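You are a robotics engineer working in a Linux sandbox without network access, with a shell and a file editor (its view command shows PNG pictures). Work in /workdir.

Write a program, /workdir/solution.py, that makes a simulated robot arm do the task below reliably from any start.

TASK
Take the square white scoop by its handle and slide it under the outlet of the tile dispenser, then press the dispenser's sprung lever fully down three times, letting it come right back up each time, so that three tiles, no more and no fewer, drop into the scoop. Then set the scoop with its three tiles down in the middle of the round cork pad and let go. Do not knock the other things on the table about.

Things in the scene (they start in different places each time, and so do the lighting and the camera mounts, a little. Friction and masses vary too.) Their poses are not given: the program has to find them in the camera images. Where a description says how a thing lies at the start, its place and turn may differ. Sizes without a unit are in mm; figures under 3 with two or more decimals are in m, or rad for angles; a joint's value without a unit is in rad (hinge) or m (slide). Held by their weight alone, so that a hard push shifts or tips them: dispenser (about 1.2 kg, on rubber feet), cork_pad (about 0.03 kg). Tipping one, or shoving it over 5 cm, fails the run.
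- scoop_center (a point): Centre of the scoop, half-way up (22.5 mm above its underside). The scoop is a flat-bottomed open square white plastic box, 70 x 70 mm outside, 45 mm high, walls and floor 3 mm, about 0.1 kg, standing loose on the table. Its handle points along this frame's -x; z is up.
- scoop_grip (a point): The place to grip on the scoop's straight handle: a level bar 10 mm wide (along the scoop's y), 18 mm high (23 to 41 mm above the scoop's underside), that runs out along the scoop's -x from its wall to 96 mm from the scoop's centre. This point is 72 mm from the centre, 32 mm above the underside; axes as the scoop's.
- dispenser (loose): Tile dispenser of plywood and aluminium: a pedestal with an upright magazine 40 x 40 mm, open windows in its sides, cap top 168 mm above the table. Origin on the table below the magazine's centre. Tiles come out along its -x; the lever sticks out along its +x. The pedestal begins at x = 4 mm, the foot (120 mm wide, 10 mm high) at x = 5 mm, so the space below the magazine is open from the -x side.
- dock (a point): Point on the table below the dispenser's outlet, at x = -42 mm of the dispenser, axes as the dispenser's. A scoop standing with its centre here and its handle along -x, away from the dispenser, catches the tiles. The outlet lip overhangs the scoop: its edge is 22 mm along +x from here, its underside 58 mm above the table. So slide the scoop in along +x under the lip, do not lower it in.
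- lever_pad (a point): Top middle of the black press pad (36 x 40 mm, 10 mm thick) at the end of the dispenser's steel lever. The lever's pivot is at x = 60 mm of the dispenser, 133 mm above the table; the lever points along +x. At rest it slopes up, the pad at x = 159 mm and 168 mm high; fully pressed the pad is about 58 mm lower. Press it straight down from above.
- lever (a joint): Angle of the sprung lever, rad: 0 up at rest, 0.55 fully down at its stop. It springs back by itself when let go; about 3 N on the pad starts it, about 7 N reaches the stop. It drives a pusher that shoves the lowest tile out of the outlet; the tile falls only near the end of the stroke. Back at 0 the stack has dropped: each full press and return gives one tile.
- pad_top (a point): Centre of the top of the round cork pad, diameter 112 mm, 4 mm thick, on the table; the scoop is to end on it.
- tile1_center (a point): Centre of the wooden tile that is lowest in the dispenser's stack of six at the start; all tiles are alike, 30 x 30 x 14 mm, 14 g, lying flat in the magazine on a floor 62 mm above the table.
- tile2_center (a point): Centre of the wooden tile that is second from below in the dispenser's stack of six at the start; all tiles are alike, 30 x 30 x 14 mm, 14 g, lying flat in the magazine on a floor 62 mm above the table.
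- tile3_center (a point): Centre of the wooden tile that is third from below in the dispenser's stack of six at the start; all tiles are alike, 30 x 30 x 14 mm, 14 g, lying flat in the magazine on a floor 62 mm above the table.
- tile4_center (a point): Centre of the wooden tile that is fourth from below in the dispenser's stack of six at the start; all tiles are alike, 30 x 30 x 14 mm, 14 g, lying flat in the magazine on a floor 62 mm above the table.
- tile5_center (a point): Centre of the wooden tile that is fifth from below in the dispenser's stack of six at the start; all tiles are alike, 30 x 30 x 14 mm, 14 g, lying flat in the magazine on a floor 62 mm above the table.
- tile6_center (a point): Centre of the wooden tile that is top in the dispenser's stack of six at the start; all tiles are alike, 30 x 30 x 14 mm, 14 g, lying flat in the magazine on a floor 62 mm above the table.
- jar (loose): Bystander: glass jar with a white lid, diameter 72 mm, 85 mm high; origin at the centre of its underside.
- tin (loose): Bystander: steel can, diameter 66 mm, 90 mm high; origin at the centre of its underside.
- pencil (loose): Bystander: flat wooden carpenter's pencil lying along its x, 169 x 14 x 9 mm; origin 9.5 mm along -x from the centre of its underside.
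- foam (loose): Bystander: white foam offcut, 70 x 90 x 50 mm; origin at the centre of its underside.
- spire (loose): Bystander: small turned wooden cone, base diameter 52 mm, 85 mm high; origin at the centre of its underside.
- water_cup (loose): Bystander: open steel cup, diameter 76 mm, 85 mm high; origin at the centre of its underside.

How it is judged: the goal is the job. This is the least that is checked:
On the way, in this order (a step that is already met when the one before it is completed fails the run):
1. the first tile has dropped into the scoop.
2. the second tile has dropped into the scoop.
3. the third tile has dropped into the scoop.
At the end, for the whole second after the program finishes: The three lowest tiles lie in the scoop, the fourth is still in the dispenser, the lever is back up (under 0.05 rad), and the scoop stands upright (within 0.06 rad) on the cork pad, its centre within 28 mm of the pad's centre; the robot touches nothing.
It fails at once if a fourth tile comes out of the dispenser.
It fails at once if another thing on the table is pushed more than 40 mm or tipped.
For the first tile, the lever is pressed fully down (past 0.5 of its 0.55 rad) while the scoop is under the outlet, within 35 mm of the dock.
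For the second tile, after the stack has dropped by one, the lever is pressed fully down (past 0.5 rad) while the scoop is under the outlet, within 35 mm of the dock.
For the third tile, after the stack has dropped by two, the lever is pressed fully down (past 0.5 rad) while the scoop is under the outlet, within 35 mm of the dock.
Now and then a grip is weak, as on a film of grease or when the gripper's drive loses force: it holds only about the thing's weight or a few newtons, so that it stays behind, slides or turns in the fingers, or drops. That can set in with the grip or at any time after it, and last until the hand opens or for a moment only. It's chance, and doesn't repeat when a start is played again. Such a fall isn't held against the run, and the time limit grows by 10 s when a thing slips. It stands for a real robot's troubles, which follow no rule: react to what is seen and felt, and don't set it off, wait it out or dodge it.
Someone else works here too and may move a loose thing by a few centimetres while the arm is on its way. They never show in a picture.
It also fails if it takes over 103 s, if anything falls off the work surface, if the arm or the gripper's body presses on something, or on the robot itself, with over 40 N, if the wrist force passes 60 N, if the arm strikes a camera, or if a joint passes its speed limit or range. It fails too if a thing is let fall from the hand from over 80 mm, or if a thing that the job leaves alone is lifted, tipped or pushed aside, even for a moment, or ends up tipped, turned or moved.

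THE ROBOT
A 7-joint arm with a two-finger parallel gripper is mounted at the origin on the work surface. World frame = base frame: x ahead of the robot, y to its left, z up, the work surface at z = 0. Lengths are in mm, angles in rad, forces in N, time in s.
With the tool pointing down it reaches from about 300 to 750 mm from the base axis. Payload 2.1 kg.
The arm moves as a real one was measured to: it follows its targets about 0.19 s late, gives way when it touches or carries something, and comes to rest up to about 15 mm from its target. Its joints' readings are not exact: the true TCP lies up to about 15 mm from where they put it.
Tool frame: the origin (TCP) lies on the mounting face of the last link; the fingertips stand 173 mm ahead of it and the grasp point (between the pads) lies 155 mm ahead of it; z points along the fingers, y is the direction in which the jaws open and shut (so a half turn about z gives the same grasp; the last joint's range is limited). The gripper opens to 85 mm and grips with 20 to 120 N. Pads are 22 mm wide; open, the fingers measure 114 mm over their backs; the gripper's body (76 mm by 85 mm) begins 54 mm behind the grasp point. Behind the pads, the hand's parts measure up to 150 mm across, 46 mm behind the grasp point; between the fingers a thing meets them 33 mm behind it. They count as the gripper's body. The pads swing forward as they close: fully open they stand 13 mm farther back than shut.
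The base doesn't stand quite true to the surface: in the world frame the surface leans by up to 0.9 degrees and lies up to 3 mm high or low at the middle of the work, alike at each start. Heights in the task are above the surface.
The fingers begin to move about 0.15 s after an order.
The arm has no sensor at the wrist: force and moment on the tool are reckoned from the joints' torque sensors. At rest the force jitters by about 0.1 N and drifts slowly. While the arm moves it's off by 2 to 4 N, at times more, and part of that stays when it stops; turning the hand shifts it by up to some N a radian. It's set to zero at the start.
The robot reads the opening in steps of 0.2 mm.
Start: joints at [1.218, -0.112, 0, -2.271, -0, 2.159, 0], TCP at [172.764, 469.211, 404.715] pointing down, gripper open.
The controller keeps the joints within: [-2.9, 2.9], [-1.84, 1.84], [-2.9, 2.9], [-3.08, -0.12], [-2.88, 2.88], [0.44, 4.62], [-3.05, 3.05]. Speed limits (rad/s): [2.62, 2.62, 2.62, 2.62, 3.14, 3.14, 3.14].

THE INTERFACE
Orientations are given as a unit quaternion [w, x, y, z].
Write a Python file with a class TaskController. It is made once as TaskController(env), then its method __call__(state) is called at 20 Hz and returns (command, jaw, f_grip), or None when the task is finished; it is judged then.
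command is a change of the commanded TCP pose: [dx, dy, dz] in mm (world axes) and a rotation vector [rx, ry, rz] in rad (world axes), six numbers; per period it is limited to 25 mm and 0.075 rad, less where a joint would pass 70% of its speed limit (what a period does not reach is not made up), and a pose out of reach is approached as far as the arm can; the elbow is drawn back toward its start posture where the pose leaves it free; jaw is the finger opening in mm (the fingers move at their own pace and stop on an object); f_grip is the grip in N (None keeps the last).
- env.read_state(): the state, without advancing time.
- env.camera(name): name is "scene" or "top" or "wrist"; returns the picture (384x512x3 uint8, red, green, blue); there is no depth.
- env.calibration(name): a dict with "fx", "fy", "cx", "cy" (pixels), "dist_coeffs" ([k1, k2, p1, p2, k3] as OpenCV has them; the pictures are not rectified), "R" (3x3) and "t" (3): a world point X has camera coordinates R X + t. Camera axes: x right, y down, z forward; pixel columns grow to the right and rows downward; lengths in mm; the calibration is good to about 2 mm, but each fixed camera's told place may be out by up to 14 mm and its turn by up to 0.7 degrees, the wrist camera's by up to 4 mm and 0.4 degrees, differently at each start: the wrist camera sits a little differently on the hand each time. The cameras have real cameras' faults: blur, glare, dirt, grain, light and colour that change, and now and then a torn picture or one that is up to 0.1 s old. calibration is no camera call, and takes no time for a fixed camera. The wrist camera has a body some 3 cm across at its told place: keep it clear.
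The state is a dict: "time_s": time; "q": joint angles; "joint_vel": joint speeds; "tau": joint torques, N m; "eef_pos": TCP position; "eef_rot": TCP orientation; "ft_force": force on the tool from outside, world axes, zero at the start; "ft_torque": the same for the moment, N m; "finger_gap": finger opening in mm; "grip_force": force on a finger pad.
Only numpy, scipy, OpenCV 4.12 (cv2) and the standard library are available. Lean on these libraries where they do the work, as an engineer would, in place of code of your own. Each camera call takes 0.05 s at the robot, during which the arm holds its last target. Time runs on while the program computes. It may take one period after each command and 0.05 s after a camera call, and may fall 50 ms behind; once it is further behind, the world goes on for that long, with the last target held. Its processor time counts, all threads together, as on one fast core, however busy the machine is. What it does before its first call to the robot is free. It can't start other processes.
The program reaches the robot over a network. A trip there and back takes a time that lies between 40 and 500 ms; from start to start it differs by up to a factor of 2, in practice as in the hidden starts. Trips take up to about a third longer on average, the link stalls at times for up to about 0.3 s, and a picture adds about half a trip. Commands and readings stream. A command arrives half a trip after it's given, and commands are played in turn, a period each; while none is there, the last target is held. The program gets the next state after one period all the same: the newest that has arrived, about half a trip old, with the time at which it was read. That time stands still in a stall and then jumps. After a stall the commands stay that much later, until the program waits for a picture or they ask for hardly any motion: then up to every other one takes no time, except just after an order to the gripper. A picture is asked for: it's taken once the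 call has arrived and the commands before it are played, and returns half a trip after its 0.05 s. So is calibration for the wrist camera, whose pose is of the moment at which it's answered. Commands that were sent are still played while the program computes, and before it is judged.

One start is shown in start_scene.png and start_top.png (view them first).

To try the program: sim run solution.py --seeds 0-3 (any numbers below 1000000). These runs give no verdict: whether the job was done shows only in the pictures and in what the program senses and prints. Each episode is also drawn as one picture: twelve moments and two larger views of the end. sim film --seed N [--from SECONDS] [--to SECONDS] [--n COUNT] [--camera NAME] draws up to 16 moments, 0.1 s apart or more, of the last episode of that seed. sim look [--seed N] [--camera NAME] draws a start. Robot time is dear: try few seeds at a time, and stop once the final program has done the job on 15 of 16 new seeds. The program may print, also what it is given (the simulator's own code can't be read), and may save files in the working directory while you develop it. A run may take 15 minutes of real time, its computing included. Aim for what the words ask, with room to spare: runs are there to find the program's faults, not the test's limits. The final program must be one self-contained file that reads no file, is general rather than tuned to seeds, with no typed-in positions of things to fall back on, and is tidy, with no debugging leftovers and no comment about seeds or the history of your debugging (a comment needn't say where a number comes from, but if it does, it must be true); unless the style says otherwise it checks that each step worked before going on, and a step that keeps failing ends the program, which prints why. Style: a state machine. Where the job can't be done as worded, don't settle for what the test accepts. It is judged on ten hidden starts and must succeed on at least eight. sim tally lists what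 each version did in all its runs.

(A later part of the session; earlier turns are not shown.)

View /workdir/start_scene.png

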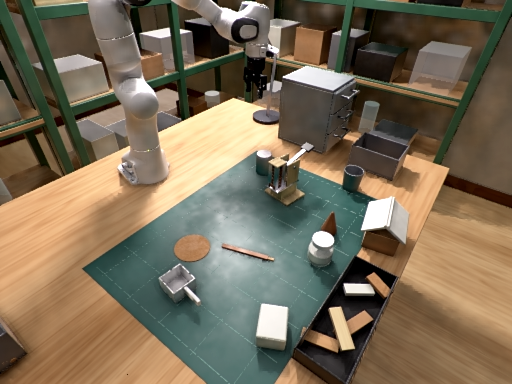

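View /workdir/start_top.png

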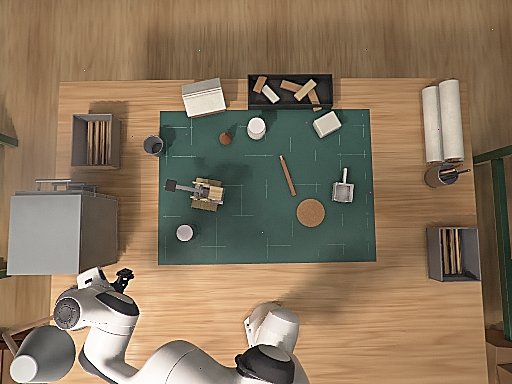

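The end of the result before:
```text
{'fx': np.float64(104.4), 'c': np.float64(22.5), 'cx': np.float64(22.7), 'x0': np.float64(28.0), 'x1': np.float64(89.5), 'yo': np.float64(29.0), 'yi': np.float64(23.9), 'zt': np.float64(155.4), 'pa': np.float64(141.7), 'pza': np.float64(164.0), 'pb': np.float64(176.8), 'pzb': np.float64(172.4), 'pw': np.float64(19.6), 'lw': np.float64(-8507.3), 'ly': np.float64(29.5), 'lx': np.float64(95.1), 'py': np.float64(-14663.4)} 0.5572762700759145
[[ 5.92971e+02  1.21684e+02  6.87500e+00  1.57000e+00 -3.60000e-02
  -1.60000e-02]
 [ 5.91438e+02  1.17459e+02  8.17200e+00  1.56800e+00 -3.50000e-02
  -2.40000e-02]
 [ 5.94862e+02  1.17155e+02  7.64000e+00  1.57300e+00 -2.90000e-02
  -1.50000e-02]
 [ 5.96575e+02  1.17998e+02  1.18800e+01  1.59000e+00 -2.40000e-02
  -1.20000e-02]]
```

```bash
cd /workdir; cat > p1.py <<'E'
"""Fetch three tiles from the dispenser with the scoop and leave the scoop on the cork pad.

The top camera gives the rough layout. Before each action the wrist camera measures the thing
concerned by fitting the outline of a small solid model to the picture. The scoop is carried
just above the table and around the other things, so that a slipping grip does no harm.
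Lengths are in mm, angles in rad, forces in N; poses are 4x4 matrices in the world frame.
"""
from collections import Counter, deque, namedtuple
from itertools import product

import cv2
import numpy as np
from numpy.linalg import inv, norm
from scipy.optimize import differential_evolution
from scipy.spatial.transform import Rotation


# ---------------------------------------------------------------------------------- geometry

def pose(x=0.0, y=0.0, z=0.0, yaw=0.0, pitch=0.0, roll=0.0):
    T = np.eye(4)
    T[:3, :3] = Rotation.from_euler("ZYX", [yaw, pitch, roll]).as_matrix()
    T[:3, 3] = x, y, z
    return T


def coords(T):
    """The inverse of pose()."""
    return np.r_[T[:3, 3], Rotation.from_matrix(T[:3, :3]).as_euler("ZYX")]


def apply(T, points):
    return np.asarray(points) @ T[:3, :3].T + T[:3, 3]


def nudged(T, step):
    """T shifted by step[:3] and turned about its own origin by step[3:], in world axes."""
    out = T.copy()
    out[:3, 3] += step[:3]
    out[:3, :3] = Rotation.from_rotvec(step[3:]).as_matrix() @ T[:3, :3]
    return out


def difference(A, B):
    """The step that nudges B to A."""
    return np.r_[A[:3, 3] - B[:3, 3], Rotation.from_matrix(A[:3, :3] @ B[:3, :3].T).as_rotvec()]


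# ------------------------------------------------------------------------------------ models

# Each material stands out from the table as the bright side of an edge in its own channel.
WHITE, WOOD, BLACK = range(3)


class Box:
    def __init__(self, xs, half_width, zs, material=None, frame=np.eye(4)):
        low, high = np.array([xs, (-half_width, half_width), zs], float).T
        self.frame = frame @ pose(*(low + high) / 2)
        self.half = (high - low) / 2
        self.material = material

    def corners(self):
        return apply(self.frame, self.half * list(product((-1, 1), repeat=3)))

    def outline(self, eye, spacing):
        """Points on the outline as seen from eye, and their outward directions."""
        eye = apply(inv(self.frame), eye)
        points, outward = [], []
        for k, si, sj in product(range(3), (-1, 1), (-1, 1)):
            i, j = (k + 1) % 3, (k + 2) % 3
            if (si * eye[i] > self.half[i]) == (sj * eye[j] > self.half[j]):
                continue
            along, side = np.eye(3)[k], si * np.eye(3)[i] + sj * np.eye(3)[j]
            ray = side * self.half - eye
            normal = np.cross(along, ray / norm(ray))
            count = int(round(2 * self.half[k] * norm(normal) / spacing))
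            offsets = ((np.arange(count) + 0.5) * 2 / max(count, 1) - 1) * self.half[k]
            points.append(side * self.half + np.outer(offsets, along))
            outward.append(np.tile(normal / norm(normal) * np.sign(normal @ side), (count, 1)))
        return apply(self.frame, np.vstack(points)), np.vstack(outward) @ self.frame[:3, :3].T

    def covers(self, eye, points):
        """Whether the sight line through each point meets the box."""
        to_box = inv(self.frame)
        eye = apply(to_box, eye)
        rays = apply(to_box, points) - eye + 1e-9
        a, b = (-self.half - eye) / rays, (self.half - eye) / rays
        return np.minimum(a, b).max(1) < np.maximum(a, b).min(1)


class Disc:
    def __init__(self, radius, height, material):
        self.radius, self.height, self.material = radius, height, material

    def outline(self, eye, spacing):
        angle = np.linspace(0, 2 * np.pi, int(2 * np.pi * self.radius / spacing), endpoint=False)
        outward = np.c_[np.cos(angle), np.sin(angle), np.zeros_like(angle)]
        return self.radius * outward + (0, 0, self.height), outward


def silhouette(model, eye, spacing):
    """Points where the model borders on the table, their outward directions and materials."""
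    pieces = []
    for part in model:
        if part.material is not None:
            points, outward = part.outline(eye, spacing)
            free = np.ones(len(points), bool)
            for other in model:
                if other is not part:
                    free &= ~other.covers(eye, points + 2 * outward)
            pieces.append((points[free], outward[free], np.full(free.sum(), part.material)))
    return [np.concatenate(column) for column in zip(*pieces)]


LEVER_PIVOT = pose(60, 0, 133)
LEVER_PAD = pose(159, 0, 168, pitch=-0.25)
LEVER_TRAVEL = 0.55
DOCK = pose(-42)

SCOOP = [Box((-35, 35), 35, (0, 45), WHITE), Box((-96, -35), 5, (23, 41), WHITE)]
DISPENSER = [
    Box((5, 105), 60, (0, 10), WOOD),                   # foot
    Box((-22.6, 22.6), 22.6, (163, 168), WOOD),         # cap
    Box((-18, 18), 20, (-10, 0), BLACK, LEVER_PAD),     # press pad
    Box((-110, -18), 7, (-13, -8), None, LEVER_PAD),    # lever
    Box((-20, 20), 21, (62, 163)),                      # magazine
    Box((-20, 95), 30, (58, 62)),                       # magazine floor
    Box((4, 95), 30, (10, 58)),                         # pedestal
    Box((28, 90), 29, (62, 155)),                       # lever bearing
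]
CORK_PAD = [Disc(56, 0, WOOD)]                          # origin on its top
FOAM = [Box((-35, 35), 45, (0, 50), WHITE)]
PENCIL = [Box((-84, 84), 7, (0, 9), WOOD)]
LID = [Disc(33, 87, WHITE)]                             # top of the jar or of the tin
SPIRE = [Disc(24, 5, WOOD)]


# ------------------------------------------------------------------------------------ vision

Fit = namedtuple("Fit", "pose support points")  # support: share of outline points on an edge

# Outline of the left half of the gripper in the wrist picture, shut and fully open.
FINGER_SHUT = np.array([(278, 222), (236, 222), (205, 285), (155, 285), (-40, 375), (-40, 400),
                        (278, 400), (278, 365), (278, 365)])
FINGER_OPEN = np.array([(162, 238), (125, 238), (85, 295), (45, 300), (-40, 318), (-40, 400),
                        (278, 400), (278, 365), (165, 365)])
FINGER_MIDDLE = 278


class View:
    """A rectified picture with its camera pose, in which models can be sought and fitted."""

    def __init__(self, image, calibration, camera, hidden=None):
        c = calibration
        self.K = np.array([[c["fx"], 0, c["cx"]], [0, c["fy"], c["cy"]], [0, 0, 1]])
        maps = cv2.initUndistortRectifyMap(self.K, np.asarray(c["dist_coeffs"]), None, self.K,
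                                           image.shape[1::-1], cv2.CV_32FC1)
        self.rgb = cv2.remap(image, *maps, cv2.INTER_LINEAR,
                             borderMode=cv2.BORDER_REPLICATE).astype(np.float32)
        clear = np.zeros(image.shape[:2], np.uint8)
        clear[3:-3, 3:-3] = 1
        self.clear = clear & cv2.remap(clear if hidden is None else clear & ~hidden, *maps,
                                       cv2.INTER_NEAREST)
        red, green, blue = cv2.split(np.sqrt(self.rgb + 10))
        self.channels = {WHITE: np.minimum(red, blue), WOOD: red, BLACK: -green}
        self.eye = camera[:3, 3]
        self.P = self.K @ inv(camera)[:3]

    def project(self, points):
        h = apply(self.P, points)
        return h[..., :2] / h[..., 2:]

    def sample(self, image, pixels):
        pixels = np.asarray(pixels, np.float32)
        return cv2.remap(image, pixels, None, cv2.INTER_LINEAR)

    def hide(self, model, T):
        """Leave the part of the picture covered by a model out of later fits."""
        for part in model:
            hull = cv2.convexHull(self.project(apply(T, part.corners())).astype(np.int32))
            cv2.fillConvexPoly(self.clear, hull, 0)
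            cv2.polylines(self.clear, [hull], True, 0, 9)

    def _edges(self, T, points, outward):
        pixels = self.project(apply(T, points))
        normals = self.project(apply(T, points + outward)) - pixels
        return pixels, normals / norm(normals, axis=1, keepdims=True)

    def _edge_field(self, material, blur):
        """Gradient directions as complex numbers, close to unit length on any clear edge."""
        smooth = cv2.GaussianBlur(self.channels[material], (0, 0), blur)
        gradient = cv2.Sobel(smooth, -1, 1, 0) + 1j * cv2.Sobel(smooth, -1, 0, 1)
        return gradient * (self.clear / (np.abs(gradient) + np.float32(5 / blur)))

    def search(self, model, base, shifts, turns, blur, eye=None):
        """Score the model at base for every world shift and turn: best score and turn per shift."""
        eye = apply(inv(base), self.eye) if eye is None else eye
        points, outward, material = silhouette(model, eye, 9)
        used, layer = np.unique(material, return_inverse=True)
        field = np.stack([self._edge_field(m, blur) for m in used]).astype(np.complex64).ravel()
        rows, columns = self.clear.shape
        layer = (layer * rows * columns).astype(np.int32)
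        moved = (self.P[:, :3] @ shifts.T).astype(np.float32)[:, :, None]
        scores = []
        for turn in turns:
            T = base @ pose(yaw=turn)
            normals = self._edges(T, points, outward)[1]
            u, v, w = apply(self.P, apply(T, points)).T.astype(np.float32)[:, None] + moved
            u = np.clip(u / w + 0.5, 0, columns - 1).astype(np.int32)
            v = np.clip(v / w + 0.5, 0, rows - 1).astype(np.int32)
            inward = (normals @ (-1, 1j) / len(points)).astype(np.complex64)
            scores.append(np.einsum("ij,j", field.take(layer + v * columns + u), inward).real)
        return np.max(scores, 0), np.asarray(turns)[np.argmax(scores, 0)]

    def refine(self, model, T, spread, reaches=(9, 6, 4, 3, 2), spacing=3.0):
        """Pull the model's outline onto the nearest edges; spread is the doubt in its own axes."""
        prior, weights = T, np.kron(np.eye(2), T[:3, :3].T) / np.array(spread)[:, None]
        smooth = {p.material: cv2.GaussianBlur(self.channels[p.material], (0, 0), 0.8)
                  for p in model if p.material is not None}
        for reach in reaches:
            points, outward, material = silhouette(model, apply(inv(T), self.eye), spacing)
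            pixels, normals = self._edges(T, points, outward)
            offsets = np.arange(-reach - 1, reach + 1.01, 0.25)
            lines = pixels[:, None] + offsets[:, None] * normals[:, None]
            profile = sum(self.sample(image, lines) * (material == m)[:, None]
                          for m, image in smooth.items())
            drop, offsets = profile[:, :-8] - profile[:, 8:], offsets[4:-4]
            best = np.argmax(drop, 1)
            seen = self.sample(self.clear, pixels[None])[0] > 0
            found = seen & (drop.max(1) > 0.3) & (np.abs(offsets[best]) < reach)
            if found.sum() < 8:
                return Fit(prior, 0.0, 0)
            points, normals = points[found], normals[found]
            edges = pixels[found] + offsets[best[found], None] * normals

            def misfit(candidate):
                return ((self.project(apply(candidate, points)) - edges) * normals).sum(1)

            for _ in range(3):
                r = misfit(T)
                J = np.stack([(misfit(nudged(T, d)) - r) / 1e-4 for d in np.eye(6) * 1e-4], 1)
                w = 1 / np.hypot(1, r / (0.3 * reach))
                T = nudged(T, np.linalg.lstsq(np.vstack([J * w[:, None], weights]),
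                                              np.r_[-r * w, weights @ difference(prior, T)])[0])
        good = int((np.abs(misfit(T)) < 1.2).sum())
        return Fit(T, good / seen.sum(), good)

    def locate(self, model, guess, radius, turn, spread):
        """Find the model within radius and turn of a guess."""
        steps = np.arange(-radius, radius + 1, 3.0)
        shifts = np.array(list(product(steps, steps, [0.0])))
        turns = np.linspace(-turn, turn, 2 * int(np.ceil(turn / 0.07)) + 1)
        scores, turns = self.search(model, guess, shifts, turns, blur=3.0)
        k = np.argmax(scores)
        return self.refine(model, pose(*shifts[k]) @ guess @ pose(yaw=turns[k]), spread)


def finger_mask(gap, shape):
    left = FINGER_SHUT + (FINGER_OPEN - FINGER_SHUT) * gap / 85
    mask = np.zeros(shape[:2], np.uint8)
    for half in (left, left * (-1, 1) + (2 * FINGER_MIDDLE, 0)):
        cv2.fillPoly(mask, [half.astype(np.int32)], 1)
    return cv2.dilate(mask, np.ones((21, 21), np.uint8))


ON_TABLE = (20, 20, 0.1, 0.2, 0.2, 0.2) * np.array((1, 1, 1, 1e-3, 1e-3, 1))
OVERHEAD = (0, 0, 1e5)


def occupied_spots(top):
    """Points on the green mat at which the top picture shows something else."""
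    red, green, _ = cv2.split(cv2.GaussianBlur(top.rgb, (0, 0), 1.2))
    greenness = (green - red) / (green + red + 10)
    grid = np.stack(np.meshgrid(np.arange(200, 900, 4.0), np.arange(-600, 600, 4.0), [0.0]), -1)
    grid = grid[:, :, 0]
    flat = top.sample(greenness, top.project(grid))
    mat = cv2.morphologyEx((flat > 0.03).astype(np.uint8), cv2.MORPH_OPEN, np.ones((7, 7)))
    contours = cv2.findContours(mat, cv2.RETR_EXTERNAL, cv2.CHAIN_APPROX_SIMPLE)[0]
    if not contours:
        return np.zeros((0, 3))
    hull = cv2.convexHull(max(contours, key=cv2.contourArea))
    inside = cv2.fillConvexPoly(np.zeros_like(mat), hull, 1) > 0
    raised = top.sample(greenness, top.project(grid + (0, 0, 30)))
    other = (raised < 0.45 * np.median(flat[inside])).astype(np.uint8)
    return grid[inside & (cv2.dilate(other, np.ones((3, 3))) > 0)]


def candidates(top, spots, model, turns, count, middle=np.eye(4)):
    """The best-fitting distinct poses of a model whose middle is at one of the spots."""
    centred = model if len(turns) == 1 else [
        Box((-p.half[0], p.half[0]), p.half[1], (-p.half[2], p.half[2]), p.material,
            inv(middle) @ p.frame) for p in model]
    scores, turns = top.search(centred, np.eye(4), spots, turns, 1.0, OVERHEAD)
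    fits = []
    for _ in range(count):
        k = np.argmax(scores)
        rough = pose(*spots[k], turns[k]) @ inv(middle)
        fits.append((scores[k], top.refine(model, rough, ON_TABLE, (2, 2, 1.5), 4.0).pose))
        scores[norm(spots - spots[k], axis=1) < 50] = -1
    return fits
E
cat > t1.py <<'E'
from p1 import *
import pickle,glob,time
P,L=pickle.load(open(glob.glob('d/probe*')[0],'rb'))
def cam(c):
    T=np.eye(4);T[:3,:3]=c['R'];T[:3,3]=c['t'];return inv(T)
def draw(im,v,model,T,col,s=1):
    p=silhouette(model,apply(inv(T),v.eye),4)[0]
    for u in v.project(apply(T,p)): cv2.circle(im,tuple(np.round((u+.5)*s-.5).astype(int).tolist()),1 if s>2 else 0,col,-1)
if __name__=='__main__':
  c=P[0][2]; out=[]
  for s in range(1,41):
    im=cv2.imread(f'looks/top_{s}.png')[...,::-1].copy(); t=time.process_time()
    v=View(im,c,cam(c)); sp=occupied_spots(v); o=cv2.resize(v.rgb[...,::-1].astype(np.uint8),None,fx=1.5,fy=1.5); txt=''
    for n,m,tu,k,mid,col in [('disp',DISPENSER,np.arange(0,6.28,.12),2,pose(55),(0,0,255)),('scoop',SCOOP,np.arange(0,6.28,.12),2,np.eye(4),(255,0,255)),('pad',CORK_PAD,[0],2,np.eye(4),(255,0,0)),('foam',FOAM,np.arange(0,3.14,.15),2,np.eye(4),(0,255,255)),('pen',PENCIL,np.arange(0,3.14,.07),1,np.eye(4),(0,255,0)),('lid',LID,[0],3,np.eye(4),(255,255,0)),('sp',SPIRE,[0],1,np.eye(4),(0,128,255))]:
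        f=candidates(v,sp,m,tu,k,mid); txt+=f' {n} '+' '.join('%.2f'%a for a,_ in f)
        for a,T in f[:2 if n=='lid' else 1]: draw(o,v,m,T,col,1.5)
    print(s,len(sp),'%.2f'%(time.process_time()-t),txt); out.append(o[130:420,200:600])
  for j in (0,1): cv2.imwrite('ab'[j]+'.png',np.vstack([np.hstack(out[20*j+i:20*j+i+5]) for i in range(0,20,5)]))
E
python3 t1.py
```

View /workdir/a.png

```text
1 8777 0.76  disp 0.56 0.31 scoop 0.71 0.48 pad 0.69 0.43 foam 0.72 0.45 pen 0.69 lid 0.72 0.62 0.48 sp 0.63
2 8263 0.45  disp 0.67 0.32 scoop 0.64 0.48 pad 0.71 0.40 foam 0.69 0.46 pen 0.72 lid 0.69 0.69 0.47 sp 0.53
3 8960 0.56  disp 0.52 0.30 scoop 0.62 0.41 pad 0.69 0.43 foam 0.69 0.63 pen 0.68 lid 0.68 0.59 0.47 sp 0.50
4 8453 0.60  disp 0.59 0.33 scoop 0.65 0.37 pad 0.64 0.36 foam 0.68 0.43 pen 0.68 lid 0.68 0.66 0.39 sp 0.53
5 8339 0.54  disp 0.62 0.30 scoop 0.64 0.42 pad 0.74 0.41 foam 0.70 0.57 pen 0.70 lid 0.65 0.64 0.49 sp 0.55
6 8742 0.66  disp 0.54 0.29 scoop 0.66 0.40 pad 0.66 0.31 foam 0.69 0.51 pen 0.68 lid 0.72 0.71 0.40 sp 0.52
7 9464 0.81  disp 0.56 0.34 scoop 0.64 0.43 pad 0.70 0.38 foam 0.76 0.49 pen 0.66 lid 0.72 0.69 0.44 sp 0.47
8 8810 0.85  disp 0.55 0.30 scoop 0.68 0.49 pad 0.70 0.37 foam 0.70 0.51 pen 0.66 lid 0.70 0.66 0.43 sp 0.53
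9 8123 0.62  disp 0.61 0.31 scoop 0.69 0.44 pad 0.68 0.43 foam 0.68 0.48 pen 0.70 lid 0.58 0.56 0.46 sp 0.54
10 8094 0.74  disp 0.55 0.27 scoop 0.60 0.51 pad 0.70 0.31 foam 0.75 0.66 pen 0.71 lid 0.73 0.69 0.48 sp 0.60
11 8430 0.75  disp 0.57 0.25 scoop 0.59 0.47 pad 0.66 0.35 foam 0.61 0.46 pen 0.65 lid 0.60 0.56 0.43 sp 0.49
12 9226 0.78  disp 0.55 0.31 scoop 0.60 0.45 pad 0.73 0.42 foam 0.73 0.47 pen 0.71 lid 0.68 0.68 0.45 sp 0.66
13 8977 0.75  disp 0.49 0.31 scoop 0.62 0.39 pad 0.70 0.42 foam 0.68 0.53 pen 0.66 lid 0.71 0.67 0.42 sp 0.55
14 9633 0.81  disp 0.33 0.28 scoop 0.68 0.48 pad 0.64 0.37 foam 0.65 0.50 pen 0.68 lid 0.74 0.65 0.50 sp 0.59
15 9601 0.74  disp 0.52 0.29 scoop 0.39 0.37 pad 0.67 0.35 foam 0.70 0.49 pen 0.62 lid 0.69 0.65 0.46 sp 0.61
16 8134 0.58  disp 0.54 0.32 scoop 0.56 0.41 pad 0.68 0.39 foam 0.74 0.42 pen 0.67 lid 0.67 0.65 0.46 sp 0.60
17 9414 0.68  disp 0.65 0.33 scoop 0.65 0.56 pad 0.76 0.45 foam 0.72 0.58 pen 0.70 lid 0.68 0.65 0.48 sp 0.51
18 8634 0.65  disp 0.56 0.34 scoop 0.66 0.41 pad 0.70 0.47 foam 0.67 0.48 pen 0.69 lid 0.68 0.63 0.39 sp 0.47
19 9134 0.50  disp 0.53 0.28 scoop 0.66 0.42 pad 0.53 0.41 foam 0.69 0.44 pen 0.65 lid 0.69 0.67 0.43 sp 0.58
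20 8303 0.44  disp 0.54 0.34 scoop 0.71 0.43 pad 0.68 0.38 foam 0.72 0.57 pen 0.65 lid 0.70 0.65 0.45 sp 0.56
21 9651 0.56  disp 0.51 0.34 scoop 0.66 0.42 pad 0.72 0.40 foam 0.72 0.48 pen 0.72 lid 0.74 0.68 0.46 sp 0.58
22 10180 0.75  disp 0.58 0.28 scoop 0.56 0.40 pad 0.72 0.45 foam 0.73 0.48 pen 0.72 lid 0.74 0.72 0.46 sp 0.55
23 8141 0.52  disp 0.54 0.26 scoop 0.58 0.45 pad 0.61 0.28 foam 0.40 0.38 pen 0.60 lid 0.65 0.55 0.43 sp 0.60
24 9298 0.66  disp 0.57 0.34 scoop 0.63 0.40 pad 0.73 0.47 foam 0.71 0.47 pen 0.71 lid 0.73 0.70 0.46 sp 0.55
25 8806 0.68  disp 0.55 0.31 scoop 0.61 0.45 pad 0.68 0.37 foam 0.62 0.45 pen 0.63 lid 0.69 0.64 0.44 sp 0.58
26 8293 0.54  disp 0.53 0.32 scoop 0.68 0.44 pad 0.71 0.38 foam 0.75 0.44 pen 0.65 lid 0.68 0.68 0.45 sp 0.59
27 9600 0.65  disp 0.63 0.30 scoop 0.67 0.44 pad 0.72 0.41 foam 0.74 0.52 pen 0.67 lid 0.70 0.70 0.50 sp 0.52
28 9033 0.62  disp 0.60 0.35 scoop 0.65 0.41 pad 0.67 0.33 foam 0.68 0.45 pen 0.68 lid 0.68 0.66 0.44 sp 0.44
29 10311 0.61  disp 0.63 0.41 scoop 0.65 0.39 pad 0.71 0.42 foam 0.72 0.52 pen 0.71 lid 0.70 0.70 0.44 sp 0.47
30 8955 0.58  disp 0.54 0.35 scoop 0.66 0.47 pad 0.63 0.40 foam 0.72 0.47 pen 0.69 lid 0.70 0.70 0.45 sp 0.58
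31 8236 0.61  disp 0.55 0.28 scoop 0.63 0.46 pad 0.74 0.38 foam 0.70 0.44 pen 0.64 lid 0.65 0.63 0.41 sp 0.56
32 9281 0.71  disp 0.50 0.29 scoop 0.49 0.39 pad 0.68 0.42 foam 0.66 0.58 pen 0.67 lid 0.67 0.62 0.41 sp 0.47
33 9035 0.62  disp 0.59 0.32 scoop 0.64 0.45 pad 0.64 0.44 foam 0.70 0.47 pen 0.69 lid 0.68 0.66 0.40 sp 0.54
34 9099 0.68  disp 0.61 0.30 scoop 0.62 0.40 pad 0.67 0.37 foam 0.65 0.49 pen 0.71 lid 0.65 0.46 0.41 sp 0.52
35 8596 0.66  disp 0.49 0.34 scoop 0.64 0.42 pad 0.70 0.44 foam 0.70 0.45 pen 0.69 lid 0.68 0.65 0.43 sp 0.59
36 9721 0.84  disp 0.30 0.30 scoop 0.58 0.42 pad 0.68 0.37 foam 0.69 0.50 pen 0.68 lid 0.68 0.68 0.45 sp 0.49
37 10107 0.80  disp 0.51 0.34 scoop 0.62 0.41 pad 0.70 0.42 foam 0.67 0.58 pen 0.70 lid 0.62 0.60 0.48 sp 0.51
38 9776 0.80  disp 0.57 0.28 scoop 0.67 0.39 pad 0.67 0.37 foam 0.69 0.49 pen 0.69 lid 0.72 0.56 0.46 sp 0.56
39 9885 0.74  disp 0.36 0.33 scoop 0.66 0.42 pad 0.43 0.33 foam 0.53 0.48 pen 0.64 lid 0.71 0.69 0.43 sp 0.48
40 8348 0.58  disp 0.60 0.30 scoop 0.64 0.41 pad 0.70 0.43 foam 0.72 0.60 pen 0.68 lid 0.65 0.59 0.48 sp 0.59
```

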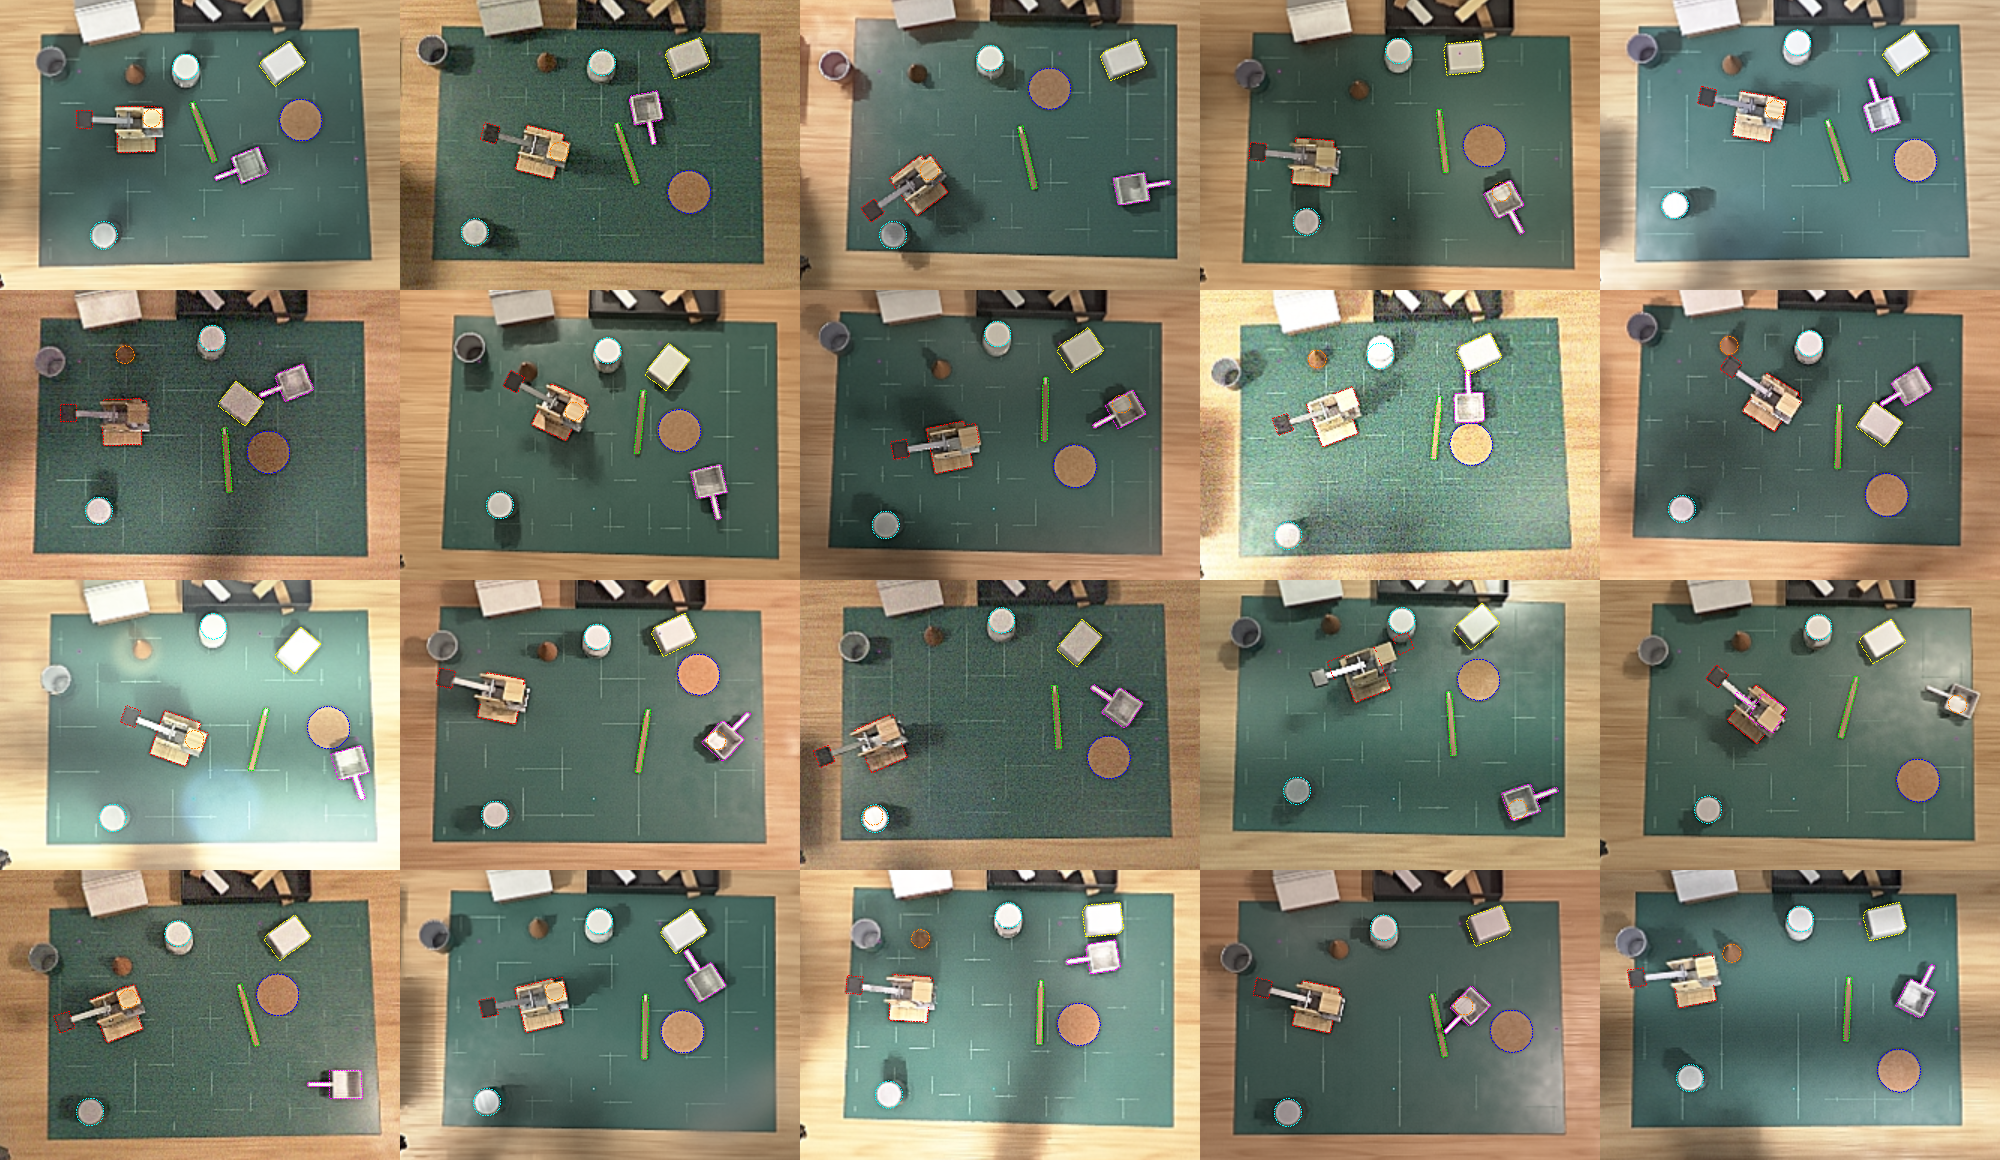

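```bash
cd /workdir; python3 - <<'E'
s=open('p1.py').read()
s=s[:s.index('ON_TABLE = ')]
s=s.replace('''    def search(self, model, base, shifts, turns, blur, eye=None):
        """Score the model at base for every world shift and turn: best score and turn per shift."""
        eye = apply(inv(base), self.eye) if eye is None else eye
        points, outward, material = silhouette(model, eye, 9)
''','''    def search(self, model, eye, poses, shifts, blur):
        """Score every pose at every world shift: the best score and pose for each shift."""
        points, outward, material = silhouette(model, eye, 9)
''').replace('''        for turn in turns:
            T = base @ pose(yaw=turn)
''','''        for T in poses:
''').replace('''        return np.max(scores, 0), np.asarray(turns)[np.argmax(scores, 0)]
''','''        best = np.asarray(poses)[np.argmax(scores, 0)]
        best[:, :3, 3] += shifts
        return np.max(scores, 0), best
''').replace('''        scores, turns = self.search(model, guess, shifts, turns, blur=3.0)
        k = np.argmax(scores)
        return self.refine(model, pose(*shifts[k]) @ guess @ pose(yaw=turns[k]), spread)
''','''        scores, poses = self.search(model, apply(inv(guess), self.eye),
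                                    [guess @ pose(yaw=t) for t in turns], shifts, blur=3.0)
        return self.refine(model, poses[np.argmax(scores)], spread)
''').replace("Box((-110, -18), 7, (-13, -8), None, LEVER_PAD),    # lever","Box((-110, -18), 7, (-13, -8), WHITE, LEVER_PAD),   # lever")
s+='''def occupied_spots(top):
    """Points on the green mat at which the top picture shows something else."""
    red, green, _ = cv2.split(cv2.GaussianBlur(top.rgb, (0, 0), 1.2))
    greenness = (green - red) / (green + red + 10)
    grid = np.stack(np.meshgrid(np.arange(200, 900, 4.0), np.arange(-600, 600, 4.0), [0.0]), -1)
    grid = grid[:, :, 0]
    flat = top.sample(greenness, top.project(grid))
    mat = cv2.morphologyEx((flat > 0.02).astype(np.uint8), cv2.MORPH_OPEN, np.ones((7, 7)))
    contours = cv2.findContours(mat, cv2.RETR_EXTERNAL, cv2.CHAIN_APPROX_SIMPLE)[0]
    if not contours:
        return np.zeros((0, 3))
    corners = cv2.boxPoints(cv2.minAreaRect(max(contours, key=cv2.contourArea)))
    inside = cv2.fillConvexPoly(np.zeros_like(mat), corners.astype(np.int32), 1) > 0
    raised = top.sample(greenness, top.project(grid + (0, 0, 30)))
    other = (np.minimum(flat, raised) < 0.45 * np.median(flat[inside])).astype(np.uint8)
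    return grid[inside & (cv2.morphologyEx(other, cv2.MORPH_CLOSE, np.ones((11, 11))) > 0)]


def candidates(top, spots, model, turns=(0.0,), count=1, middle=0.0):
    """The best distinct (score, pose) of a model with its point (middle, 0) on one of the spots."""
    scores, poses = top.search(model, (0, 0, 1e5), [pose(yaw=t) @ pose(-middle) for t in turns],
                               spots, blur=1.0)
    found = []
    for _ in range(count):
        k = np.argmax(scores)
        found.append((scores[k], top.refine(model, poses[k], ON_TABLE, (2, 1.5), 4.0).pose))
        scores[norm(spots - spots[k], axis=1) < 50] = -1
    return found


def distance(A, B):
    return norm(A[:2, 3] - B[:2, 3])


def find_layout(top):
    """Rough poses of all things by name, or None if one that the job needs is not seen."""
    spots = occupied_spots(top)
    if len(spots) < 1500:
        return None
    found = {}

    def claim(name, candidate, radius, middle=0.0):
        nonlocal spots
        found[name] = candidate
        spots = spots[norm(spots - apply(candidate[1], (middle, 0, 0)), axis=1) > radius]

    claim("dispenser", candidates(top, spots, DISPENSER, ANY_TURN, middle=55)[0], 85, 40)
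    claim("pad", candidates(top, spots, CORK_PAD)[0], 56)
    # The scoop and the foam look alike from above, so they are told apart as a pair.
    pairs = product(candidates(top, spots, SCOOP, ANY_TURN, 3),
                    candidates(top, spots, FOAM, ANY_TURN[::2] / 2, 3))
    scoop, foam = max(pairs, key=lambda p: (distance(p[0][1], p[1][1]) > 55, p[0][0] + p[1][0]))
    claim("scoop", scoop, 45)
    claim("foam", foam, 50)
    claim("pencil", candidates(top, spots, PENCIL, ANY_TURN / 2)[0], 20)
    for name in ("first lid", "second lid"):
        claim(name, candidates(top, spots, LID)[0], 55)
    claim("spire", candidates(top, spots, SPIRE)[0], 26)
    if min(found[name][0] for name in ("dispenser", "pad", "scoop")) < 0.3:
        return None
    return {name: T for name, (score, T) in found.items() if score >= 0.3}
'''
s=s.replace('''FINGER_MIDDLE = 278
''','''FINGER_MIDDLE = 278

# Doubt in a pose before a fit: shifts along and turns about the thing's x, y and z.
ON_TABLE = (20, 20, 0.01, 1e-4, 1e-4, 0.2)
STANDING = (20, 20, 10, 0.003, 0.003, 0.2)
LEANING = (20, 20, 10, 0.03, 0.03, 0.2)
IN_HAND = (5, 5, 3, 0.005, 0.1, 0.1)
ANY_TURN = np.linspace(0, 2 * np.pi, 52, endpoint=False)
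''')
open('p1.py','w').write(s)
t=open('t1.py').read()
t=t[:t.index("if __name__")]+'''M={'dispenser':DISPENSER,'scoop':SCOOP,'pad':CORK_PAD,'foam':FOAM,'pencil':PENCIL,'first lid':LID,'second lid':LID,'spire':SPIRE}
if __name__=='__main__':
  c=P[0][2]; out=[]; lay={}
  for s in range(1,41):
    im=cv2.imread(f'looks/top_{s}.png')[...,::-1].copy(); t=time.process_time()
    v=View(im,c,cam(c)); l=lay[s]=find_layout(v); t=time.process_time()-t; o=cv2.resize(v.rgb[...,::-1].astype(np.uint8),None,fx=1.5,fy=1.5)
    for (n,m),col in zip(M.items(),[(0,0,255),(255,0,255),(255,0,0),(0,255,255),(0,255,0),(255,255,0),(255,255,0),(255,255,255)]):
        if l and n in l: draw(o,v,m,l[n],col,1.5)
    d=candidates(v,occupied_spots(v),DISPENSER,ANY_TURN,1,55)[0]; y=coords(d[1])[3]
    print(s,'%.2f'%t,l and len(l),'%.2f %.2f'%(d[0],candidates(v,occupied_spots(v),DISPENSER,y+ANY_TURN[6:-5],1,55)[0][0]),end=' | '); out.append(o[130:420,200:600])
  pickle.dump(lay,open('d/lay.pkl','wb'))
  out=out[13:15]+out[20:23]+out[25:]
  cv2.imwrite('a.png',np.vstack([np.hstack(out[i:i+5]) for i in range(0,20,5)]))
  l=find_layout(View(P[0][1],c,cam(c))); print({n:np.round(coords(T),2).tolist() for n,T in l.items()})
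  W=[p for p in P if p[0]=='wrist'][1:]; out=[]
  for i,n in [(1,'scoop'),(2,'scoop'),(3,'scoop'),(4,'scoop'),(4,'pad'),(5,'dispenser'),(6,'dispenser'),(7,'dispenser'),(1,'pencil')]:
    _,im,c,st=W[i]; t=time.process_time(); v=View(im,c,cam(c),finger_mask(st['finger_gap'],im.shape))
    f=v.locate(M[n],l[n],54,0 if n=='pad' else .28,LEANING if n in('scoop','dispenser') else STANDING); print(n,np.round(coords(f.pose),3).tolist(),f[1:],time.process_time()-t)
    o=(v.rgb[...,::-1]+40*(1-v.clear[...,None])).clip(0,255).astype(np.uint8); draw(o,v,M[n],f.pose,(0,0,255)); out.append(o)
  cv2.imwrite('b.png',np.vstack([np.hstack(out[i:i+3]) for i in (0,3,6)]))
'''
open('t1.py','w').write(t)
E
python3 t1.py
```

View /workdir/a.png

View /workdir/b.png

```text
1 0.53 8 0.59 0.36 | 2 0.46 8 0.65 0.47 | 3 0.56 8 0.57 0.34 | 4 0.44 8 0.61 0.39 | 5 0.44 8 0.60 0.41 | 6 0.46 8 0.57 0.32 | 7 0.48 8 0.58 0.35 | 8 0.49 8 0.55 0.35 | 9 0.44 8 0.62 0.37 | 10 0.52 8 0.57 0.38 | 11 0.72 8 0.60 0.35 | 12 0.69 8 0.58 0.40 | 13 0.81 8 0.50 0.36 | 14 0.91 8 0.34 0.28 | 15 1.03 8 0.54 0.37 | 16 0.63 8 0.56 0.36 | 17 0.72 8 0.63 0.35 | 18 0.62 8 0.57 0.37 | 19 0.89 8 0.57 0.38 | 20 0.60 8 0.56 0.37 | 21 0.86 8 0.45 0.38 | 22 0.86 8 0.54 0.32 | 23 0.92 8 0.56 0.37 | 24 0.57 8 0.56 0.35 | 25 0.74 8 0.57 0.36 | 26 0.51 8 0.54 0.34 | 27 0.52 8 0.62 0.39 | 28 0.69 8 0.61 0.33 | 29 0.84 8 0.62 0.39 | 30 0.61 8 0.58 0.33 | 31 0.54 8 0.58 0.37 | 32 0.75 8 0.49 0.33 | 33 0.65 8 0.60 0.36 | 34 0.74 8 0.61 0.39 | 35 0.56 8 0.52 0.30 | 36 0.68 8 0.33 0.28 | 37 0.87 8 0.53 0.32 | 38 0.95 8 0.58 0.34 | 39 1.09 8 0.41 0.29 | 40 0.66 8 0.62 0.41 | {'dispenser': [564.61, 139.99, -0.0, 1.57, -0.0, -0.0], 'pad': [581.44, -241.22, -0.0, -0.01, -0.0, 0.0], 'scoop': [460.91, -98.31, -0.0, -1.22, -0.0, -0.0], 'foam': [727.82, -191.79, -0.0, 0.6, -0.0, -0.0], 'pencil': [554.13, 18.78, -0.0, 0.34, 0.0, -0.0], 'first lid': [707.31, 61.84, -0.0, -0.02, 0.0, -0.0], 'second lid': [291.61, 267.59, -0.0, 0.24, -0.0, -0.0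], 'spire': [711.98, 197.63, 0.0, -0.0, -0.0, 0.0]}
scoop [491.58, -130.657, 12.884, -1.208, -0.021, 0.059] (np.float64(0.9703703703703703), 131) 0.024527149000000747
scoop [486.642, -128.23, 12.256, -1.208, -0.031, 0.03] (np.float64(1.0), 127) 0.02351281899999691
scoop [482.113, -125.383, 12.094, -1.206, -0.021, 0.02] (np.float64(0.9759036144578314), 81) 0.023123017999999718
scoop [486.812, -125.78, 0.733, -1.196, -0.036, 0.055] (np.float64(0.8768115942028986), 121) 0.024489799000001256
pad [604.348, -271.339, 19.917, -0.181, -0.002, -0.0] (np.float64(0.9655172413793104), 84) 0.013088003999996545
dispenser [591.876, 118.282, 7.597, 1.573, 0.027, -0.036] (np.float64(0.8362068965517241), 97) 0.038207845000002294
dispenser [595.125, 124.067, 9.536, 1.619, 0.003, -0.008] (np.float64(0.569620253164557), 90) 0.04291848799999798
dispenser [595.723, 117.165, 8.78, 1.572, 0.012, -0.038] (np.float64(0.9861111111111112), 71) 0.04456605800000091
pencil [586.21, -14.165, 4.709, 0.343, -0.001, -0.0] (np.float64(0.8596491228070176), 98) 0.02205018800000147
```

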